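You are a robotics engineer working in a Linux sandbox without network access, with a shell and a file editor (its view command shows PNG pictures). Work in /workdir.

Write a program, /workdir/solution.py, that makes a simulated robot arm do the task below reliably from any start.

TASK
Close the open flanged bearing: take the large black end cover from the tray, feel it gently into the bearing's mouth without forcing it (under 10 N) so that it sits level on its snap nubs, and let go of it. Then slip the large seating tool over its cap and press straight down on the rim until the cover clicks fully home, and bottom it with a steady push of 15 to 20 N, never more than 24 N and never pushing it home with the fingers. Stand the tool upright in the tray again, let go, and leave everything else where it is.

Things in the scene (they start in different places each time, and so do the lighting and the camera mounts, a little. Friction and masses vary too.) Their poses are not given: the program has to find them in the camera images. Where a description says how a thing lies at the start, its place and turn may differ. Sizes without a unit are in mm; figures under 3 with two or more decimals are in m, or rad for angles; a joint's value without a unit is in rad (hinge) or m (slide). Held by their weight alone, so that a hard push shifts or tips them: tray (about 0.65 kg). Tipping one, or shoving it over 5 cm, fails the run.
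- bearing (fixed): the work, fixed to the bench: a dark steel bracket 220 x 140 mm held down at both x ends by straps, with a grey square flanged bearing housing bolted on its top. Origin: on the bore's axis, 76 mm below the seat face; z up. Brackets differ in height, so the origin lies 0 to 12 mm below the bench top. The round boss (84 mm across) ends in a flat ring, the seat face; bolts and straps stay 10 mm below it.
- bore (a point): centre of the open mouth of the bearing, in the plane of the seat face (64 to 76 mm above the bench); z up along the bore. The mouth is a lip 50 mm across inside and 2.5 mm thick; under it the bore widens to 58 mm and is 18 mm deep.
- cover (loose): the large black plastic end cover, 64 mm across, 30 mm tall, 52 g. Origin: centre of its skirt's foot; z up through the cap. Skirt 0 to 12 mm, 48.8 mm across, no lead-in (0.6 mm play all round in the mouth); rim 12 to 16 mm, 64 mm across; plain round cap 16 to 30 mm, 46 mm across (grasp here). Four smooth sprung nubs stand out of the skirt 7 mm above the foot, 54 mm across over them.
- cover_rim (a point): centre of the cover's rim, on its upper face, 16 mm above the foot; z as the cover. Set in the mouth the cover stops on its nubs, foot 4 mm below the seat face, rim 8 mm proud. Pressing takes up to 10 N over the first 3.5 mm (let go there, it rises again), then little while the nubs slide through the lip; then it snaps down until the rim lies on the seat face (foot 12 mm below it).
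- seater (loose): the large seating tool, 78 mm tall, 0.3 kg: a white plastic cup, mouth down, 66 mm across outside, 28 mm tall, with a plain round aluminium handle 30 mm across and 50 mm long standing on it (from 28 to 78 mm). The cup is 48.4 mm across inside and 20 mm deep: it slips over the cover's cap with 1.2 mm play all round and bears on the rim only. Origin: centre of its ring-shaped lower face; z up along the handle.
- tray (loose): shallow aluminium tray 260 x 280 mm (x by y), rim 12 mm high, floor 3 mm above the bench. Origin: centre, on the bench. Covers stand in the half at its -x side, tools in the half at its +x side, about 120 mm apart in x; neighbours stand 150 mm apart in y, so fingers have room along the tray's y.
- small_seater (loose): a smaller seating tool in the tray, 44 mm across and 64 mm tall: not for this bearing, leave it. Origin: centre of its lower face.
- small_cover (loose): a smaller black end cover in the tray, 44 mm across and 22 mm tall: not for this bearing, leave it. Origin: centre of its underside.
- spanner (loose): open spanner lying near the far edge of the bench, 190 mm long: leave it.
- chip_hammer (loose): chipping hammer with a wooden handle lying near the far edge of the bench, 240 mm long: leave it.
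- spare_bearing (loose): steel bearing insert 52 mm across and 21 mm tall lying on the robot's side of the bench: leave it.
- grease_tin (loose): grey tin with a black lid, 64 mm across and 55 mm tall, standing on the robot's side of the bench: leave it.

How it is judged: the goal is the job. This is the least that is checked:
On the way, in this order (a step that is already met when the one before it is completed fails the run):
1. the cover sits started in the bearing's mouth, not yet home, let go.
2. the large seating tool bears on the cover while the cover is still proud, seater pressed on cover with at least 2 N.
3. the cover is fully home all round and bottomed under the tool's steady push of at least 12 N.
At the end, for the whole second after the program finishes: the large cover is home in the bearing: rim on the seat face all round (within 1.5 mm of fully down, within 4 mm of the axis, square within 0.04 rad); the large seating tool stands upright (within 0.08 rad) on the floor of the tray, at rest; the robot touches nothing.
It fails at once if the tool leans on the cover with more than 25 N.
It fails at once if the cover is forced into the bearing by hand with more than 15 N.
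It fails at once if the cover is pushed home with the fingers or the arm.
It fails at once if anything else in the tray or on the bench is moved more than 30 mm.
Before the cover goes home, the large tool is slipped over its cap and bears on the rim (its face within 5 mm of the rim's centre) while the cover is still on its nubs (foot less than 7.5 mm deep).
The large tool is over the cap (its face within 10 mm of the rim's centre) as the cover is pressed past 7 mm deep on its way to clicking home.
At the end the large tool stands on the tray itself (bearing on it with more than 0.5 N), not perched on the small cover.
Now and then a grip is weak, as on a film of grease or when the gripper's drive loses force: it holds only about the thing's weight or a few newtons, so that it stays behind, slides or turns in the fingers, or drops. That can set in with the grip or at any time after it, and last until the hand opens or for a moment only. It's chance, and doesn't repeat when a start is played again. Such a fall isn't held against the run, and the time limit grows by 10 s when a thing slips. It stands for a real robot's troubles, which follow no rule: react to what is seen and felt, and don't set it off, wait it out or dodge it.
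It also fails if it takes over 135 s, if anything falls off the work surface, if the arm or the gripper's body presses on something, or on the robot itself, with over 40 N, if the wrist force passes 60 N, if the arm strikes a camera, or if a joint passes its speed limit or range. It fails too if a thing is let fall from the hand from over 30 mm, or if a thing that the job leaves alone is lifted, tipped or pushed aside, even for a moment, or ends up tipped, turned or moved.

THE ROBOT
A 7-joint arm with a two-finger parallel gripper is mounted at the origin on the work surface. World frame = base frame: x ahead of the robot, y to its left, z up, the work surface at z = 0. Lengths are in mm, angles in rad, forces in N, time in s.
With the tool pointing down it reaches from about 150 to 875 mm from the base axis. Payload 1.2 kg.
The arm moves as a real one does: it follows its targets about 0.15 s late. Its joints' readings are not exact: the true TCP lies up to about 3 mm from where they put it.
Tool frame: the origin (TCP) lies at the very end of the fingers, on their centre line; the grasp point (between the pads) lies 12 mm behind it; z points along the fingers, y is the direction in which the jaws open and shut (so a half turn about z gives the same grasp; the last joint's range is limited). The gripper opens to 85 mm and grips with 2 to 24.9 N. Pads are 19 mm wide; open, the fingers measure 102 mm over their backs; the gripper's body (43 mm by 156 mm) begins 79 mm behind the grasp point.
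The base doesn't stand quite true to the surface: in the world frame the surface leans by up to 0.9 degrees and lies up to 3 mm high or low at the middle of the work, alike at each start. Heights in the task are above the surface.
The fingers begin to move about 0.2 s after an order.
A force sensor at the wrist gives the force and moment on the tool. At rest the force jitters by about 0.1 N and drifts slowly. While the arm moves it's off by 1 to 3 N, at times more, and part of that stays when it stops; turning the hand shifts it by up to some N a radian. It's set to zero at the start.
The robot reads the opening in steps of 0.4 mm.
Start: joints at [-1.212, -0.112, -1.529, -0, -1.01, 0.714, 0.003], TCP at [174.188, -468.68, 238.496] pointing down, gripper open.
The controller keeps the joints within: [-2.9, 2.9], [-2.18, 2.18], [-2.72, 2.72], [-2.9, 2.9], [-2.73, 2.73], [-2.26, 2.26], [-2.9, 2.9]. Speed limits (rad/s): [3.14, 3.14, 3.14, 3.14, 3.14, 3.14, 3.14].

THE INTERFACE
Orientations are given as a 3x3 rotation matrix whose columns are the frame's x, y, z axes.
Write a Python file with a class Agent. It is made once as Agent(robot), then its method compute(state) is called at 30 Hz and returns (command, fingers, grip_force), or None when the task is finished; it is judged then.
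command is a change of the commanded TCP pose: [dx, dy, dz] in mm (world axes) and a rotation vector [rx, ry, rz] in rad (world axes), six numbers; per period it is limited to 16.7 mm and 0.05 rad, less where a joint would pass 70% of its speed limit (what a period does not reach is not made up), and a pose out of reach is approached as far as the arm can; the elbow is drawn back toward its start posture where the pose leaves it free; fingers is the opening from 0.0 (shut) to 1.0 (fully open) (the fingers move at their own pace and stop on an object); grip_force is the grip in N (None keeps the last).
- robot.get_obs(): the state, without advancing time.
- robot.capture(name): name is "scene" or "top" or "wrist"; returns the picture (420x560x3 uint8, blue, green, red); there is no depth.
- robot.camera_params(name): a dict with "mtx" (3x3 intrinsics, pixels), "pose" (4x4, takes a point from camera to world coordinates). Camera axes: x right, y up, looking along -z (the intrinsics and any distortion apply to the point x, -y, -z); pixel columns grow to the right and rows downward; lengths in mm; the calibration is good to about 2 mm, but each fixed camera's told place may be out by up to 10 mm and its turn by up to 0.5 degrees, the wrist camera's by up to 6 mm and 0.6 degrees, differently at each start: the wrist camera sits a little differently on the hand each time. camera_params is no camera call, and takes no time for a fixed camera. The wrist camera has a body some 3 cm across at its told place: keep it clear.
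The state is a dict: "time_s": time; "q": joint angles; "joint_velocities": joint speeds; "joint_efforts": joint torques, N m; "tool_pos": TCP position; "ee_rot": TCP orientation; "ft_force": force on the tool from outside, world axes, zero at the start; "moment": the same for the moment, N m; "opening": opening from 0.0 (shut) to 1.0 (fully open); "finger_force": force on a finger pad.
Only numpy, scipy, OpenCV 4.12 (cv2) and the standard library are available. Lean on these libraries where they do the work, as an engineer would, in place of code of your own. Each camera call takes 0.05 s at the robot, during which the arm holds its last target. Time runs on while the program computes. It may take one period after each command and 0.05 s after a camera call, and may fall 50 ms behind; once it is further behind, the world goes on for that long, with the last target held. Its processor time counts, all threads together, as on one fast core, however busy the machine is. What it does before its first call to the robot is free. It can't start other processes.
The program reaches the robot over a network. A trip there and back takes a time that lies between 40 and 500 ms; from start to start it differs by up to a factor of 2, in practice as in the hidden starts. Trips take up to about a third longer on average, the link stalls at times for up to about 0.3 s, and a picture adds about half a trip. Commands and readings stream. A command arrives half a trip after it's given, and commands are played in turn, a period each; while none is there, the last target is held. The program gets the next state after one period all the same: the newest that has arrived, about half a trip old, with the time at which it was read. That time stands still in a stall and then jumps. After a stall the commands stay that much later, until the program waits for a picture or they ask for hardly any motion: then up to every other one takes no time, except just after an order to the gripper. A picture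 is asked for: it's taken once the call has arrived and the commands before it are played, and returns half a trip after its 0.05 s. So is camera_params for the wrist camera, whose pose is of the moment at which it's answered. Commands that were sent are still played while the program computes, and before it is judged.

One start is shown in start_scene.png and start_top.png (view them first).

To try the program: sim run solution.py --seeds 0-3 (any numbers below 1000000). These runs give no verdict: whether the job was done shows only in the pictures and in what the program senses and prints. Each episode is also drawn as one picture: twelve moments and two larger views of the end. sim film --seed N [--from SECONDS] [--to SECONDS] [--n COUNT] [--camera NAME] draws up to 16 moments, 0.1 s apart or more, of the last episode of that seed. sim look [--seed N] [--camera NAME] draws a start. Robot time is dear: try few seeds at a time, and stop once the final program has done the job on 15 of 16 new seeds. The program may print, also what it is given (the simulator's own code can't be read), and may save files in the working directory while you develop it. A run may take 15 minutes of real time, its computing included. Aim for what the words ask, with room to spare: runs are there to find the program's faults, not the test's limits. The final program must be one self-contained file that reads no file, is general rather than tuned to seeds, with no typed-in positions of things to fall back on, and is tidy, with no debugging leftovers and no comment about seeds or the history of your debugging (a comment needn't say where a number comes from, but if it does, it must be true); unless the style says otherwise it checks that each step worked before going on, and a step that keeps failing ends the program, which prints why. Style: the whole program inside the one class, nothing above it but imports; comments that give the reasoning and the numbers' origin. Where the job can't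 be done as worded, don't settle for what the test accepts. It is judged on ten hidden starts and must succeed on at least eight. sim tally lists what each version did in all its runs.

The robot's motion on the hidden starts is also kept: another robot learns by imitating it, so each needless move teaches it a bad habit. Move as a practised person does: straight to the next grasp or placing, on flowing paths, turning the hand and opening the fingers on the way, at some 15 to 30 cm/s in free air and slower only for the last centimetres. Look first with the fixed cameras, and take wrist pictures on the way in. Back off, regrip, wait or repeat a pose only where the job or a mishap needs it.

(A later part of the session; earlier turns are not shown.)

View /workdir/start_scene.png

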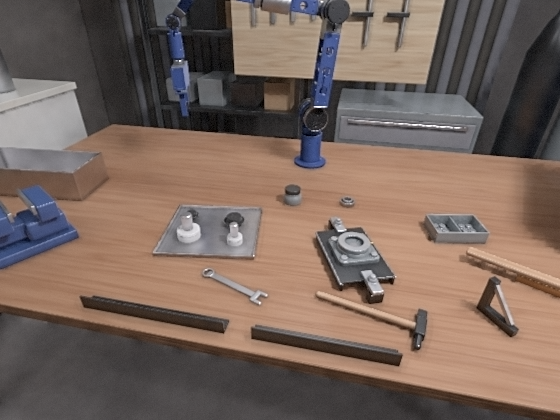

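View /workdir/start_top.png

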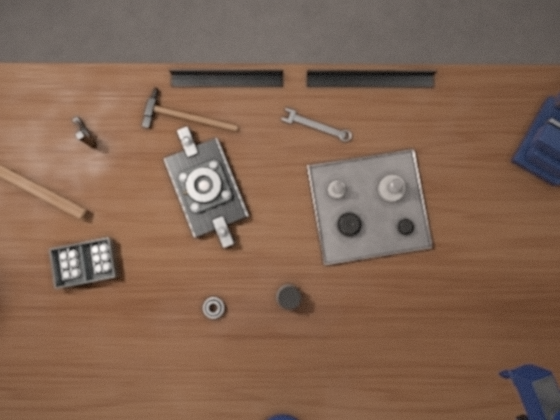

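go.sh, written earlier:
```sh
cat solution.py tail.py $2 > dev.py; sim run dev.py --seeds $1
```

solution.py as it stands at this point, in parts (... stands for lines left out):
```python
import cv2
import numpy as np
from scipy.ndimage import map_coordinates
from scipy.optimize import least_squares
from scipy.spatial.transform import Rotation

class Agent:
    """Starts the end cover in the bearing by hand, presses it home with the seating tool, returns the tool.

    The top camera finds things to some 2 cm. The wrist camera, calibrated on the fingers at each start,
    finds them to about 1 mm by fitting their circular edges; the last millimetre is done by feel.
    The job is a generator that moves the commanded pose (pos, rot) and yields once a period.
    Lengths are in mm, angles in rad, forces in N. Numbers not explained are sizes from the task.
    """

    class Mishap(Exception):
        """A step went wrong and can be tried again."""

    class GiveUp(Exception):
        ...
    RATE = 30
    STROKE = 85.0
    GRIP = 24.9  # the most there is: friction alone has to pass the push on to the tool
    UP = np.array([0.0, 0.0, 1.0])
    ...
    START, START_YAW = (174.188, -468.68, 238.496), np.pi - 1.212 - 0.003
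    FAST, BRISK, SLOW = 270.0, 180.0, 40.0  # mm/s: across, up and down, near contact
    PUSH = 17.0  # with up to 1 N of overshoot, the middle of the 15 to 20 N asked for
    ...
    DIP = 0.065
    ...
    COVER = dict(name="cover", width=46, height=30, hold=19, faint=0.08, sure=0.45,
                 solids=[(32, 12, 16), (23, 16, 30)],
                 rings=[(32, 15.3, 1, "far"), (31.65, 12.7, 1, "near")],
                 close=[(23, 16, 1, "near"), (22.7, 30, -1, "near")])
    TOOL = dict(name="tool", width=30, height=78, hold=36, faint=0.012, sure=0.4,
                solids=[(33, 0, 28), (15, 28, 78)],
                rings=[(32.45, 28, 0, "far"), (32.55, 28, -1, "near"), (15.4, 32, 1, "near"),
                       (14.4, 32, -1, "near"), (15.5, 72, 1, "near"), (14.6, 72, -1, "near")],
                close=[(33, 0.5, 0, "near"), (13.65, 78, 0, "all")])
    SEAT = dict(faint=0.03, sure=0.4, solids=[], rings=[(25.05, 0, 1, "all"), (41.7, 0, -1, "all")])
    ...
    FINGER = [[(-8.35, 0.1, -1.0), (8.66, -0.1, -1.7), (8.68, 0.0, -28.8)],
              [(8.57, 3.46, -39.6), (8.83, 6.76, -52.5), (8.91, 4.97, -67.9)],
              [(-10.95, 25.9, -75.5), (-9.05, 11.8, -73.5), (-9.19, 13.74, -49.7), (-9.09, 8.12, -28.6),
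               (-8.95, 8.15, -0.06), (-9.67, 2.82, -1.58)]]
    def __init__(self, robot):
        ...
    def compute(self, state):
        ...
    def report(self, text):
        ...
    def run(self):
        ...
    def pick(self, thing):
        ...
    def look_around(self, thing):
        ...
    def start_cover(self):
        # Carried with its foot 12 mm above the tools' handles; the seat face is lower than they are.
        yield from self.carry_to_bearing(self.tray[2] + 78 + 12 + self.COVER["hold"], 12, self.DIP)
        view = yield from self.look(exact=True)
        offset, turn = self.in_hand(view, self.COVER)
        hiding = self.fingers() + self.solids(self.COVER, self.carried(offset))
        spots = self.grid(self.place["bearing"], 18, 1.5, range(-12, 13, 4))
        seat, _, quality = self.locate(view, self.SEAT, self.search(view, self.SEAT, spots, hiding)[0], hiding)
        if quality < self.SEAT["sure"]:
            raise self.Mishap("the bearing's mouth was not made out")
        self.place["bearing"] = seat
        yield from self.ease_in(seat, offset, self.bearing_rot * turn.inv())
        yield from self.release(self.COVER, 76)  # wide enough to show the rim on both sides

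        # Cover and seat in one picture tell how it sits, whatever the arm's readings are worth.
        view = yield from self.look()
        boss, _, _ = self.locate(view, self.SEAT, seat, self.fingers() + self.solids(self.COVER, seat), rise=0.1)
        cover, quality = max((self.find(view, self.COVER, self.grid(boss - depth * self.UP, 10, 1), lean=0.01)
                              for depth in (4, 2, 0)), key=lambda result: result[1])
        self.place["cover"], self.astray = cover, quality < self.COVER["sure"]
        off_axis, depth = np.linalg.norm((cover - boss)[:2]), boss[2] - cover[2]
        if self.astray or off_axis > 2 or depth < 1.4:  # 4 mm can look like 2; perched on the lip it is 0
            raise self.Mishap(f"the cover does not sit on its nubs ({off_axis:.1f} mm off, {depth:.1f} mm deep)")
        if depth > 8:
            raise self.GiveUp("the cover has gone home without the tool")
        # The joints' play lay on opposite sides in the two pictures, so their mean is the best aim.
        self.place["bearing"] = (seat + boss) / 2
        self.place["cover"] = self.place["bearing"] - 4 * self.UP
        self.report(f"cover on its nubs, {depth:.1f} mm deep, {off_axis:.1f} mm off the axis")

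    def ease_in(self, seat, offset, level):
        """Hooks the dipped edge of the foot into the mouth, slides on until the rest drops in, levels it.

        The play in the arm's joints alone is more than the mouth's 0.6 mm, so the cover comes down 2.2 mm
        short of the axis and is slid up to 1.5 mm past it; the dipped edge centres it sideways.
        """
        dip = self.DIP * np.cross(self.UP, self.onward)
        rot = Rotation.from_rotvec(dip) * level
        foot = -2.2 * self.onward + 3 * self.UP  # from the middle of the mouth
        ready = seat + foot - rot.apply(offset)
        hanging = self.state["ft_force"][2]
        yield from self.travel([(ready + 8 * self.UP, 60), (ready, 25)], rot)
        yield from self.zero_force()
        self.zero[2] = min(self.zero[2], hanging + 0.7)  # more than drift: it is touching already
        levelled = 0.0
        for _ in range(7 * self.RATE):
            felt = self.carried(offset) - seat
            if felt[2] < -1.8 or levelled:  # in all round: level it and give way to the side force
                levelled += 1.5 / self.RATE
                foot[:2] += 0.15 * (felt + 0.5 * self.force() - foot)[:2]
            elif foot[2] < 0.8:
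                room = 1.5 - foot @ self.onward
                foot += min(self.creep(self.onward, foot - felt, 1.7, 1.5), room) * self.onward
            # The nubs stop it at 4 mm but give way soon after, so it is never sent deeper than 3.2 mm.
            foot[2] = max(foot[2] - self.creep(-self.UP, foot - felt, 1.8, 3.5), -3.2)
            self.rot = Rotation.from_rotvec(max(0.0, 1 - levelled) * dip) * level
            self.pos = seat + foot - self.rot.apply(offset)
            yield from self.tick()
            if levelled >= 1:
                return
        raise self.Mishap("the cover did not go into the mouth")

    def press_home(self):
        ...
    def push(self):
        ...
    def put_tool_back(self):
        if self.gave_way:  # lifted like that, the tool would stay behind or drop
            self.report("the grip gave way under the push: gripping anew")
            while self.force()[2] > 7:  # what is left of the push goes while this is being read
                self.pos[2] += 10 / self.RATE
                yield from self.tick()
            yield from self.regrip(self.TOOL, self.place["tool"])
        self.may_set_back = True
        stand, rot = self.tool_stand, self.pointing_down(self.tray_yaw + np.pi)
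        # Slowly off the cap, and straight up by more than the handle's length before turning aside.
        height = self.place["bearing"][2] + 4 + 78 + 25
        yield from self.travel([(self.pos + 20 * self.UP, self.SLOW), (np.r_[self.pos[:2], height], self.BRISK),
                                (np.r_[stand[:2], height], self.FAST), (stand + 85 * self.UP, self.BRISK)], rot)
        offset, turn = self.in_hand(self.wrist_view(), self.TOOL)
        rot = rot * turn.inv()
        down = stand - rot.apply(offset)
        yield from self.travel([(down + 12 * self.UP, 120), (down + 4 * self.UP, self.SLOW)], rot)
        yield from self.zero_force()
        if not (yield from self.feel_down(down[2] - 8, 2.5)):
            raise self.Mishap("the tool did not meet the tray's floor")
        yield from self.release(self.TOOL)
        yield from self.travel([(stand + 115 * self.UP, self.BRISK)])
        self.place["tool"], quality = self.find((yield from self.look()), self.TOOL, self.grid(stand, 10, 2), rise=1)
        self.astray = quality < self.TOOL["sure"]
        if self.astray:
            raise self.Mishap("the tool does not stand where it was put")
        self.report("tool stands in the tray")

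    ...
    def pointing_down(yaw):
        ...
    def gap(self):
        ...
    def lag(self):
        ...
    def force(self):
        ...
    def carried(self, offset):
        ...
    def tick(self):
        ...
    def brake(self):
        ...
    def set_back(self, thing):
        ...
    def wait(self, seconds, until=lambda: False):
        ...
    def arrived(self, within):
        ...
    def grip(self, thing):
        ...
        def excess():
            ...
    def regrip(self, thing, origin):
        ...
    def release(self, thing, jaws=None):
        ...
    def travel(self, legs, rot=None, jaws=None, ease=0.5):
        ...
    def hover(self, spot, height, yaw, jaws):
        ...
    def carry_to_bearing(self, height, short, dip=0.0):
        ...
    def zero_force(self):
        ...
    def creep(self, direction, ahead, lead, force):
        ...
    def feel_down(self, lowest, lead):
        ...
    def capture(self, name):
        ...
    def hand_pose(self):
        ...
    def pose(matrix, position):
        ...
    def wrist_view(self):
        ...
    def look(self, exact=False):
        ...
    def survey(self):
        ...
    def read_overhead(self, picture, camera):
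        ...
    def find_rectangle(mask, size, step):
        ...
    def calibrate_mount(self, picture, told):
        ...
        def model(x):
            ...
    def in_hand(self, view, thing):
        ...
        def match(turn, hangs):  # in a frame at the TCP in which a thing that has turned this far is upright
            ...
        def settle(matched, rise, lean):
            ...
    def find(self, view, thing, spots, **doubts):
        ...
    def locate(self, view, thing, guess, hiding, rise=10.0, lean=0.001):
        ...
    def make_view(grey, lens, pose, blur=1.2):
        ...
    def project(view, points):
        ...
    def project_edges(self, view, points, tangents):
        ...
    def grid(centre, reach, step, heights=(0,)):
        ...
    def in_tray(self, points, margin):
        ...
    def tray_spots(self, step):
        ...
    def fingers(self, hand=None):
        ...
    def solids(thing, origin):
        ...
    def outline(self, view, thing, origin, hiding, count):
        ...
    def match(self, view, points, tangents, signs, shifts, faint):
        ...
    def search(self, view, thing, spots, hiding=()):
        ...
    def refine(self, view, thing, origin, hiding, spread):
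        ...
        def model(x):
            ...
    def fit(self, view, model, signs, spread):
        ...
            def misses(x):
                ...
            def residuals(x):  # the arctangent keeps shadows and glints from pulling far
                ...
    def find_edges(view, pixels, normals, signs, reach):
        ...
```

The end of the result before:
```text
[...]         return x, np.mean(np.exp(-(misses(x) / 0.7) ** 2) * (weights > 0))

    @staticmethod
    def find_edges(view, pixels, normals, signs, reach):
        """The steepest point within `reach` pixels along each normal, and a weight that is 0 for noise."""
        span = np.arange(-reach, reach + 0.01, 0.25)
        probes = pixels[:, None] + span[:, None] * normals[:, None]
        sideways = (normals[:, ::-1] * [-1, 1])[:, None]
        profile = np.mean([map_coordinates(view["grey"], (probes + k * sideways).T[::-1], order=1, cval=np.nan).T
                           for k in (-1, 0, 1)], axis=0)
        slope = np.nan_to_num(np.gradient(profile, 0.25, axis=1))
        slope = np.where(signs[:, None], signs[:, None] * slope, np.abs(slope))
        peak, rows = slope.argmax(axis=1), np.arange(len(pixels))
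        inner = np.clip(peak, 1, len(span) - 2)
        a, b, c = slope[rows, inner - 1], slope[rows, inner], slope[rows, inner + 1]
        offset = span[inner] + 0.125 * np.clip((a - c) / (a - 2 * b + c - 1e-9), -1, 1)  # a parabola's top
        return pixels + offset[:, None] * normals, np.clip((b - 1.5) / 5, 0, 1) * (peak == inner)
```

```bash
cd /workdir && python3 - <<'E'
s=open('solution.py').read()
def R(a,b):
    global s
    assert s.count(a)==1,a
    s=s.replace(a,b)
R("Lengths are in mm, angles in rad, forces in N. Numbers not explained are sizes from the task.",
  "Lengths are in mm, angles in rad, forces in N. The sizes of things are those given in the task.")
R("# The joints' play lay on opposite sides in the two pictures, so their mean is the best aim.",
  "# The two sightings of the seat differ by about 1 mm, so their mean is the better aim.")
R("""            while self.force()[2] > 7:  # what is left of the push goes while this is being read
                self.pos[2] += 10 / self.RATE
""","""            for _ in range(3 * self.RATE):
                if self.force()[2] < 7:  # what is left of the push goes while this is being read
                    break
                self.pos[2] += 10 / self.RATE
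""")
open('solution.py','w').write(s)
E
python3 -c "import ast;ast.parse(open('/workdir/solution.py').read())" && time sim run solution.py --seeds 100-103
```

```text
seed 100: ran (61.46 s, 1.12 s of it while the program computed)
  peaks (forces smoothed over 0.04 s; joint_speed as a share of its limit): {'wrist_N': 16.77, 'joint_speed': 0.21}
  printed:
     21.2 s  mishap: the cover did not go into the mouth
     30.0 s  cover on its nubs, 3.2 mm deep, 0.4 mm off the axis
     50.2 s  cover home (click felt, +0.4 mm), bottomed with 18.7 N
     60.0 s  tool stands in the tray
seed 101: ran (49.68 s, 1.12 s of it while the program computed)
  peaks (forces smoothed over 0.04 s; joint_speed as a share of its limit): {'wrist_N': 14.03, 'joint_speed': 0.21}
  printed:
     18.8 s  cover on its nubs, 4.4 mm deep, 0.5 mm off the axis
     38.7 s  cover home (click felt, +0.0 mm), bottomed with 16.5 N
     48.2 s  tool stands in the tray
seed 102: ran (51.01 s, 1.09 s of it while the program computed)
  peaks (forces smoothed over 0.04 s; joint_speed as a share of its limit): {'wrist_N': 16.54, 'joint_speed': 0.19}
  printed:
     18.6 s  cover on its nubs, 4.5 mm deep, 0.6 mm off the axis
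     39.8 s  cover home (click felt, -0.6 mm), bottomed with 18.2 N
     49.5 s  tool stands in the tray
seed 103: ran (48.43 s, 1.24 s of it while the program computed)
  peaks (forces smoothed over 0.04 s; joint_speed as a share of its limit): {'wrist_N': 16.78, 'joint_speed': 0.21}
  printed:
     17.5 s  cover on its nubs, 3.7 mm deep, 0.4 mm off the axis
     37.4 s  cover home (click felt, +0.1 mm), bottomed with 18.6 N
     47.0 s  tool stands in the tray
seed 100 drawn, picture: /workdir/pics/film_27_100.png
seed 101 drawn, picture: /workdir/pics/film_27_101.png
seed 102 drawn, picture: /workdir/pics/film_27_102.png
seed 103 drawn, picture: /workdir/pics/film_27_103.png
4 run

real	3m46.182s
user	0m0.059s
sys	0m0.027s
```

View /workdir/pics/film_27_100.png

```bash
cd /workdir && sim film --seed 100 --from 12 --to 30 --n 16; cat go.sh; cat tail.py; cat show.py
```

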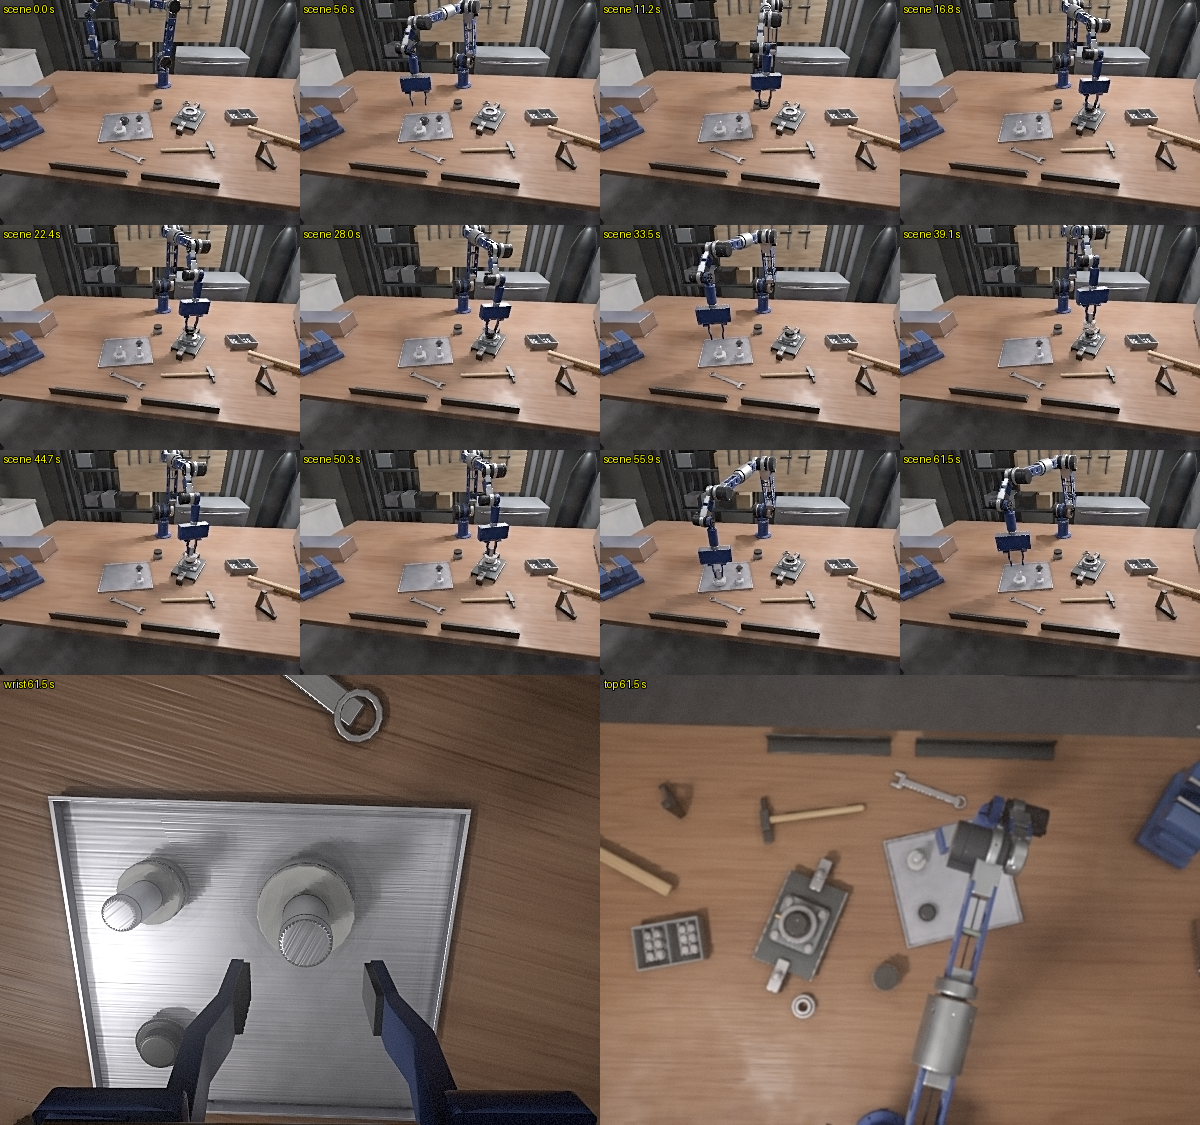

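```text
picture: /workdir/pics/part_1_100.png
cat solution.py tail.py $2 > dev.py; sim run dev.py --seeds $1


import pickle, time, traceback
Base = Agent
class Agent(Base):
    def __init__(s, robot):
        np.set_printoptions(precision=2, suppress=True, linewidth=200)
        s.log = []; s.pics = []; s.fits = []; s.marks = []
        Base.__init__(s, robot)
    def capture(s, name):
        p = Base.capture(s, name); s.pics.append((name, p, s.state, s.robot.camera_params('top'))); return p
    def fit(s, *a):
        r = Base.fit(s, *a); s.share = r[1]; return r
    def refine(s, view, thing, origin, hiding, spread):
        r = Base.refine(s, view, thing, origin, hiding, spread)
        s.last.append((view['lens'], view['pose'], thing, origin, hiding, r)); return r
    last = []
    def keep(s, tag, o):
        f = min(s.last, key=lambda f: abs(np.linalg.norm(f[5][0]) - np.linalg.norm(o)))
        print('   %5.1f' % s.state['time_s'], tag, o, 'q %.2f' % f[5][2], np.array([g[5][2] for g in s.last]))
        s.fits.append((len(s.pics) - 1, *f)); s.last = []
    infind = False
    def find(s, view, thing, *a, **k):
        s.infind = True; r = Base.find(s, view, thing, *a, **k); s.infind = False; s.keep('find ' + thing['name'], r[0]); return r
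    def locate(s, *a, **k):
        r = Base.locate(s, *a, **k)
        if not s.infind: s.keep('seat', r[0])
        return r
    def in_hand(s, view, thing):
        r = Base.in_hand(s, view, thing); s.keep('hand %s turn %.2f' % (thing['name'], r[1].as_rotvec()[1]), r[0]); return r
    def phase(s, name, gen):
        a = len(s.log); r = yield from gen; s.marks.append((name, a, len(s.log)))
        F = np.array([l[0]['ft_force'] for l in s.log[a:]] or [s.zero]) - s.zero
        print('   %5.1f %s %.1fs peak %.1f end' % (s.state['time_s'], name, (len(s.log) - a) / 30, np.linalg.norm(F[-60:] if name == 'ease' else F, axis=1).max()), s.force(), 'err', s.state['tool_pos'] - s.pos, 'z %.1f r %.0f' % (s.state['tool_pos'][2], np.hypot(*s.pos[:2])))
        return r
    def ease_in(s, seat, offset, level):
        yield from s.phase('ease', Base.ease_in(s, seat, offset, level)); print('         felt', s.carried(offset) - seat, 'onward', s.onward)
    def feel_down(s, *a): return s.phase('feel', Base.feel_down(s, *a))
    def push(s): return s.phase('push', Base.push(s))
    def compute(s, st):
        try: c = Base.compute(s, st)
        except Exception: print(traceback.format_exc()); c = None
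        if (s.sagging == 3): print('   %5.1f WEAK ff %.1f' % (st['time_s'], st['finger_force']), s.held and s.held['name'])
        s.log.append((st, s.pos.copy(), s.jaws))
        if c is None:
            fn = f'd/r{int(time.time()*1000)%10**9}.pkl'; print('saved', fn, 'trip %.2f' % np.median(s.trips))
            pickle.dump((s.log, s.pics, s.fits), open(fn, 'wb'))
        return c
import sys,glob,os,pickle,cv2,numpy as np,solution
from plot import plot
fn=sys.argv[1] if len(sys.argv)>1 and sys.argv[1]!='-' else max(glob.glob('d/r*.pkl'),key=os.path.getmtime)
log,pics,fits=pickle.load(open(fn,'rb'))
if len(sys.argv)>2: log=[l for l in log if float(sys.argv[2])<l[0]['time_s']<float(sys.argv[3])]
t=[l[0]['time_s'] for l in log]; g=lambda k:np.array([l[0][k] for l in log]); c=np.array([l[1] for l in log])
plot([('xy',t,g('tool_pos')[:,:2]-np.median(g('tool_pos')[:,:2],0)),('z',t,np.c_[g('tool_pos')[:,2],c[:,2]]),('err',t,np.clip(g('tool_pos')-c,-3,3)),('F',t,g('ft_force')),('M',t,g('moment')),('gap,ff',t,np.c_[g('opening')*85,g('finger_force')])],H=240)
a=solution.Agent.__new__(solution.Agent); I={}
for k,K,T,thing,o,hid,r in fits:
    if k not in I: I[k]=cv2.resize(np.uint8(255*(pics[k][1]/255)**.7),None,fx=2,fy=2,interpolation=cv2.INTER_CUBIC)
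    v=dict(lens=K,pose=T); p=a.outline(v,thing,r[0],hid,48)[0]
    for u in a.project(v,p+r[0]): cv2.circle(I[k],tuple(np.int32((u*2+.5)*8)),8,(0,0,255),-1,cv2.LINE_AA,3)
I=[i[200:760,280:840] for i in I.values()]
I+=[I[0]*0]*(-len(I)%3)
cv2.imwrite('m0.png',np.vstack([np.hstack(I[k:k+3]) for k in range(0,len(I),3)]))
```

```bash
cd /workdir && sh go.sh 100 && python3 show.py - 11 31
```

```text
seed 100: ran (50.18 s, 1.05 s of it while the program computed)
  peaks (forces smoothed over 0.04 s; joint_speed as a share of its limit): {'wrist_N': 16.3, 'joint_speed': 0.17}
  printed:
         6.8 find cover [ 573.91 -176.14    2.6 ] q 0.90 [0.9  0.17 0.13 0.16]
        12.7 hand cover turn 0.00 [-0.51  0.   18.91] q 0.73 [0.73 0.7  0.73 0.53]
        12.7 seat [490.15 203.25  62.73] q 0.83 [0.83]
        17.1 ease 4.4s peak 4.9 end [ 0.81 -2.4   4.21] err [-0.8   1.86 -0.51] z 78.7 r 531
             felt [ 0.57 -0.2  -2.87] onward [-0.36  0.93  0.  ]
        18.7 seat [491.   201.97  62.74] q 0.72 [0.72]
        18.7 find cover [490.86 202.25  59.58] q 0.79 [0.79]
        18.7 find cover [490.87 202.25  59.57] q 0.79 [0.79]
        18.7 find cover [490.87 202.25  59.58] q 0.79 [0.79]
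     18.7 s  cover on its nubs, 3.2 mm deep, 0.3 mm off the axis
        22.0 find tool [ 668.44 -171.54    2.51] q 0.62 [0.62 0.22 0.21 0.22]
        27.8 hand tool turn 0.00 [ 0.52 -0.03 36.27] q 0.52 [0.52 0.51 0.4  0.38]
        31.6 feel 2.1s peak 0.8 end [-0.29 -0.14  0.43] err [-0.02  0.05  1.65] z 122.5 r 531
        38.3 push 5.9s peak 19.0 end [-3.79 -1.85 18.58] err [1.15 0.56 4.95] z 103.3 r 530
        38.9 hand tool turn 0.00 [ 0.7  -0.05 36.29] q 0.51 [0.51 0.5  0.35 0.52]
     38.9 s  cover home (click felt, +0.3 mm), bottomed with 18.6 N
        43.1 hand tool turn 0.00 [ 0.62  0.02 36.53] q 0.55 [0.55 0.55 0.44 0.36]
        46.1 feel 1.6s peak 1.5 end [-0.19  0.14  1.65] err [-0.07  0.01  1.93] z 38.9 r 691
        48.7 find tool [ 668.8  -172.12    2.55] q 0.61 [0.61]
     48.7 s  tool stands in the tray
    saved d/r219641098.pkl trip 0.38
seed 100 drawn, picture: /workdir/pics/film_28_100.png
1 run
```

```bash
cd /workdir && python3 show.py - 12 19
```

View /workdir/m.png

View /workdir/pics/part_1_100.png

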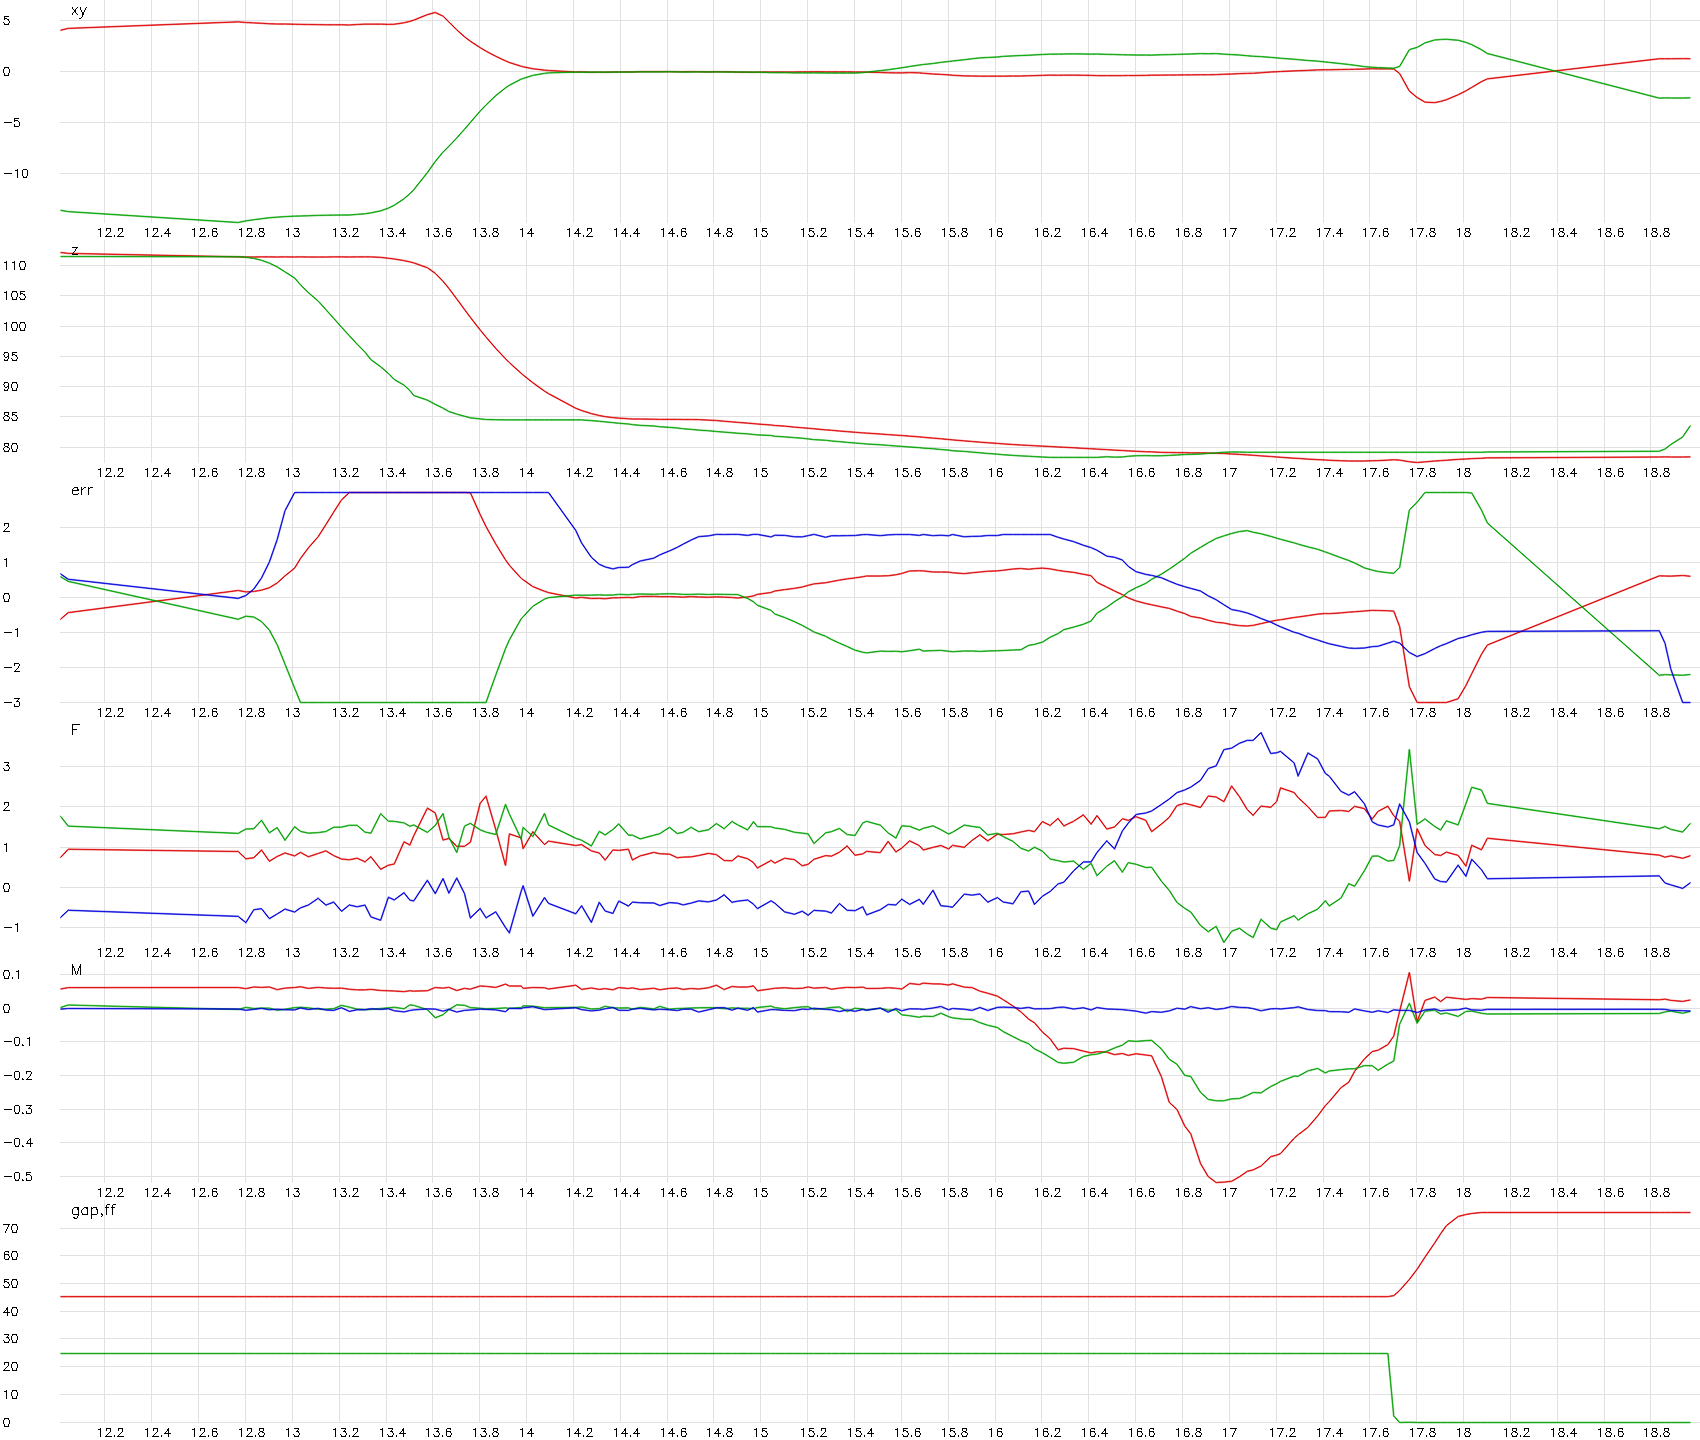

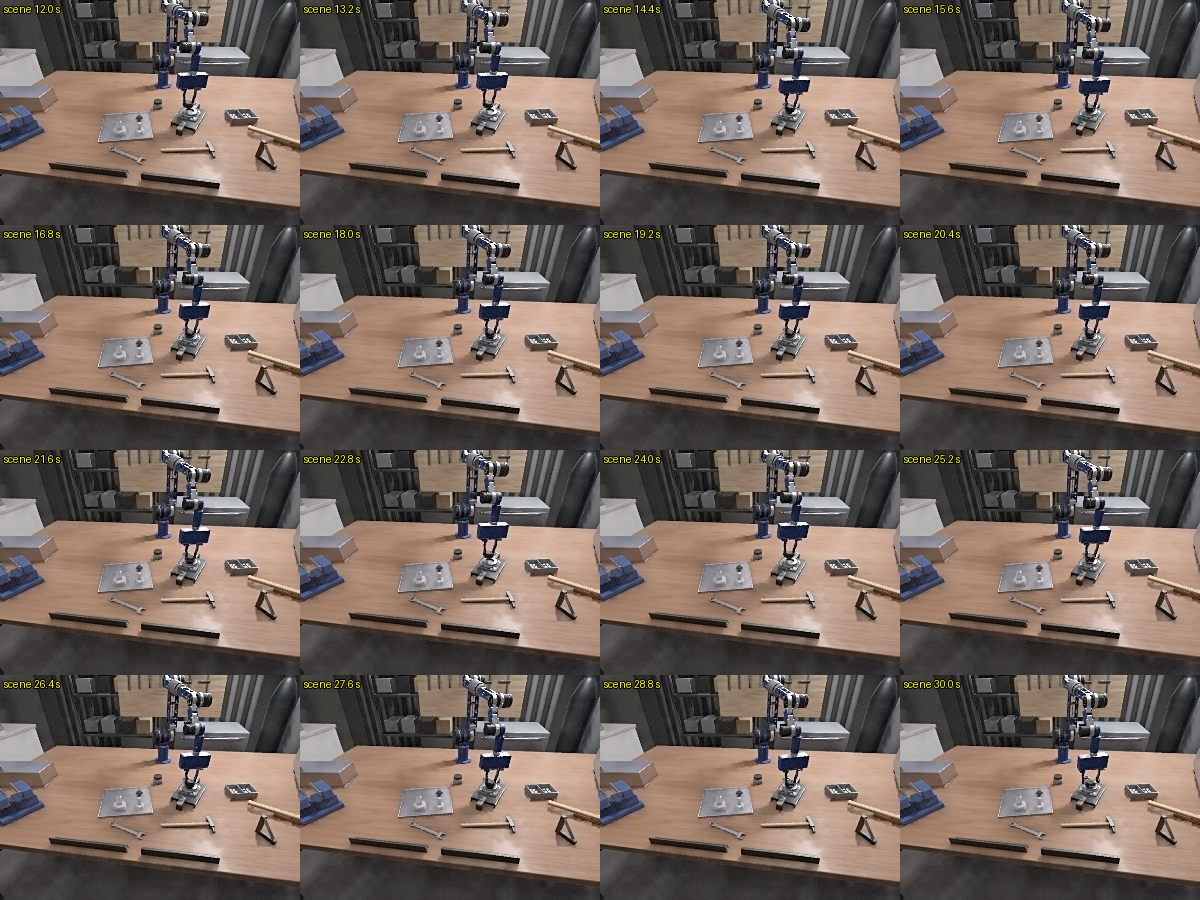

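```bash
cd /workdir && python3 - <<'E'
s=open('solution.py').read()
def R(a,b):
    global s
    assert s.count(a)==1,a
    s=s.replace(a,b)
R("""        levelled = 0.0
        for _ in range(7 * self.RATE):
            felt = self.carried(offset) - seat
            if felt[2] < -1.8 or levelled:  # in all round: level it and give way to the side force
""","""        levelled, resting = 0.0, 0
        for _ in range(7 * self.RATE):
            # The depth is known to about 1 mm, so a dipped cover may rest on its leading nub before it
            # seems deep. Once level there is no doubt: it is 4 mm deep on its nubs, 0 on the lip.
            felt = self.carried(offset) - seat
            deep = felt[2] < -1.8
            resting += self.force()[2] > 2
            if deep or resting > 0.7 * self.RATE or levelled:  # level it and give way to the side force
""")
R("""            if levelled >= 1:
                return
""","""            if deep and levelled >= 1:
                return
""")
open('solution.py','w').write(s)
E
cat > f4.py <<'E'

Log = Agent
class Agent(Log):
    def ease_in(s, seat, offset, level):
        return Log.ease_in(s, seat - 0.9 * s.UP, offset, level)
E
sh go.sh 100 f4.py && python3 show.py - 12 21
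```

View /workdir/m.png

```text
seed 100: ran (50.23 s, 1.02 s of it while the program computed)
  peaks (forces smoothed over 0.04 s; joint_speed as a share of its limit): {'wrist_N': 16.29, 'joint_speed': 0.17}
  printed:
         6.8 find cover [ 573.95 -176.16    2.65] q 0.89 [0.89 0.21 0.14 0.14]
        12.7 hand cover turn 0.00 [-0.58  0.01 18.9 ] q 0.75 [0.75 0.71 0.76 0.52]
        12.7 seat [490.28 203.12  62.95] q 0.85 [0.85]
        17.3 ease 4.4s peak 3.5 end [ 1.47 -1.97  2.3 ] err [-0.93  1.81  0.04] z 77.8 r 530
             felt [ 0.1  -0.31 -3.14] onward [-0.36  0.93  0.  ]
        18.8 seat [491.01 202.06  62.96] q 0.67 [0.67]
        18.8 find cover [490.88 202.49  59.39] q 0.80 [0.8]
        18.8 find cover [490.92 202.5   59.44] q 0.79 [0.79]
        18.8 find cover [490.89 202.5   59.39] q 0.80 [0.8]
     18.8 s  cover on its nubs, 3.6 mm deep, 0.5 mm off the axis
        22.1 find tool [ 668.49 -171.59    2.53] q 0.60 [0.6  0.24 0.16 0.25]
        27.8 hand tool turn 0.00 [ 0.51 -0.03 36.26] q 0.53 [0.53 0.51 0.4  0.38]
        31.7 feel 2.1s peak 0.6 end [ 0.11 -0.38  0.37] err [ 0.01 -0.01  1.64] z 122.6 r 531
        38.5 push 5.9s peak 18.9 end [-3.67 -1.86 18.48] err [0.99 0.55 4.98] z 103.3 r 530
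        39.1 hand tool turn 0.00 [ 0.71 -0.06 36.26] q 0.51 [0.51 0.5  0.34 0.52]
     39.1 s  cover home (click felt, +0.1 mm), bottomed with 18.5 N
        43.1 hand tool turn 0.00 [ 0.61  0.   36.52] q 0.56 [0.56 0.56 0.44 0.4 ]
        46.1 feel 1.6s peak 1.7 end [-0.14  0.08  1.42] err [-0.07  0.05  2.12] z 38.9 r 691
        48.7 find tool [ 668.63 -172.27    2.44] q 0.63 [0.63]
     48.7 s  tool stands in the tray
    saved d/r219843343.pkl trip 0.38
seed 100 drawn, picture: /workdir/pics/film_29_100.png
1 run
```

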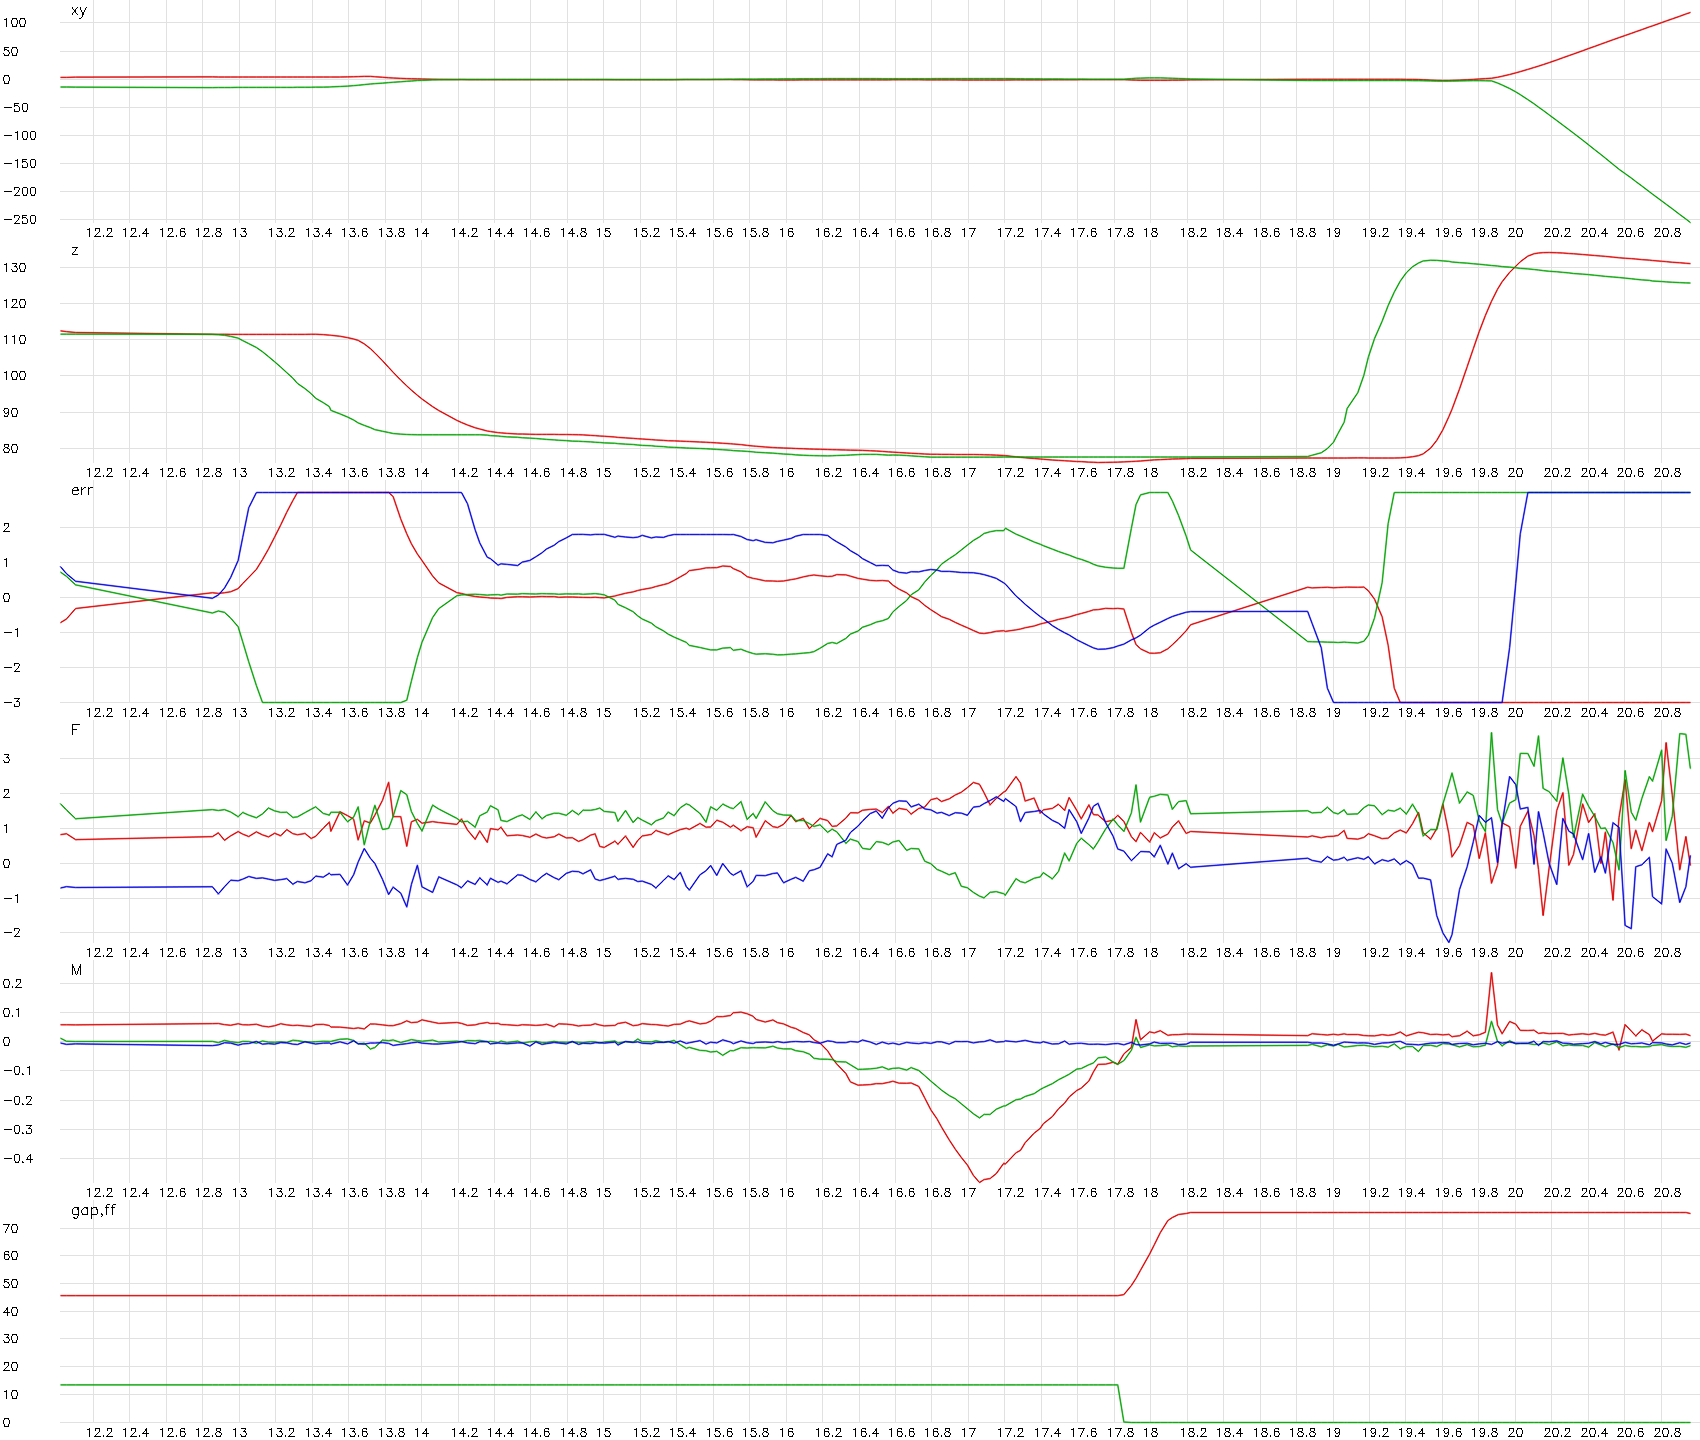

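```bash
cd /workdir && python3 - <<'E'
s=open('solution.py').read()
def R(a,b):
    global s
    assert s.count(a)==1,a
    s=s.replace(a,b)
R("""            # The depth is known to about 1 mm, so a dipped cover may rest on its leading nub before it
            # seems deep. Once level there is no doubt: it is 4 mm deep on its nubs, 0 on the lip.
""","""            # The depth is known to about 1 mm, and a dipped cover may wedge or rest on a nub before it
            # seems deep. Once level there is no doubt: it is 4 mm deep on its nubs, 0 on the lip.
""")
R("resting += self.force()[2] > 2\n","resting += self.force()[2] > 1.5\n")
open('solution.py','w').write(s)
E
sed -i 's/0.9 \* s.UP/1.7 * s.UP/' f4.py
sh go.sh 100 f4.py && python3 show.py - 13.5 19.5
```

View /workdir/m.png

```text
seed 100: ran (50.96 s, 1.27 s of it while the program computed)
  peaks (forces smoothed over 0.04 s; joint_speed as a share of its limit): {'wrist_N': 16.54, 'joint_speed': 0.17}
  printed:
         6.8 find cover [ 573.93 -176.18    2.62] q 0.89 [0.89 0.22 0.18 0.09]
        12.7 hand cover turn 0.00 [-0.51  0.   18.96] q 0.68 [0.68 0.65 0.67 0.53]
        12.7 seat [490.24 202.93  62.67] q 0.86 [0.86]
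        17.8 ease 5.0s peak 5.5 end [ 1.48 -1.3   4.81] err [-1.09  1.55 -0.91] z 78.0 r 531
             felt [ 0.46 -0.18 -1.92] onward [-0.36  0.93  0.  ]
        19.4 seat [490.94 202.07  62.68] q 0.67 [0.67]
        19.4 find cover [490.78 202.16  59.69] q 0.77 [0.77]
        19.4 find cover [490.8  202.16  59.67] q 0.77 [0.77]
        19.4 find cover [490.8  202.16  59.69] q 0.77 [0.77]
     19.4 s  cover on its nubs, 3.0 mm deep, 0.2 mm off the axis
        22.7 find tool [ 668.56 -171.61    2.55] q 0.62 [0.62 0.18 0.22 0.16]
        28.5 hand tool turn 0.00 [ 0.55 -0.02 36.24] q 0.53 [0.53 0.51 0.38 0.41]
        32.4 feel 2.1s peak 0.6 end [ 0.25 -0.12 -0.07] err [-0.01  0.    1.63] z 122.4 r 531
        39.1 push 5.9s peak 18.8 end [-3.49 -1.86 18.44] err [1.01 0.61 5.2 ] z 103.3 r 530
        39.7 hand tool turn 0.00 [ 0.63 -0.05 36.25] q 0.50 [0.5  0.52 0.35 0.51]
     39.7 s  cover home (click felt, +0.4 mm), bottomed with 18.4 N
        43.8 hand tool turn 0.00 [ 0.68  0.02 36.51] q 0.56 [0.56 0.56 0.42 0.49]
        46.9 feel 1.6s peak 1.6 end [ 0.15 -0.08  1.52] err [-0.07  0.02  1.89] z 38.9 r 691
        49.4 find tool [ 668.73 -172.3     2.48] q 0.62 [0.62]
     49.4 s  tool stands in the tray
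    saved d/r219993403.pkl trip 0.38
seed 100 drawn, picture: /workdir/pics/film_30_100.png
1 run
```

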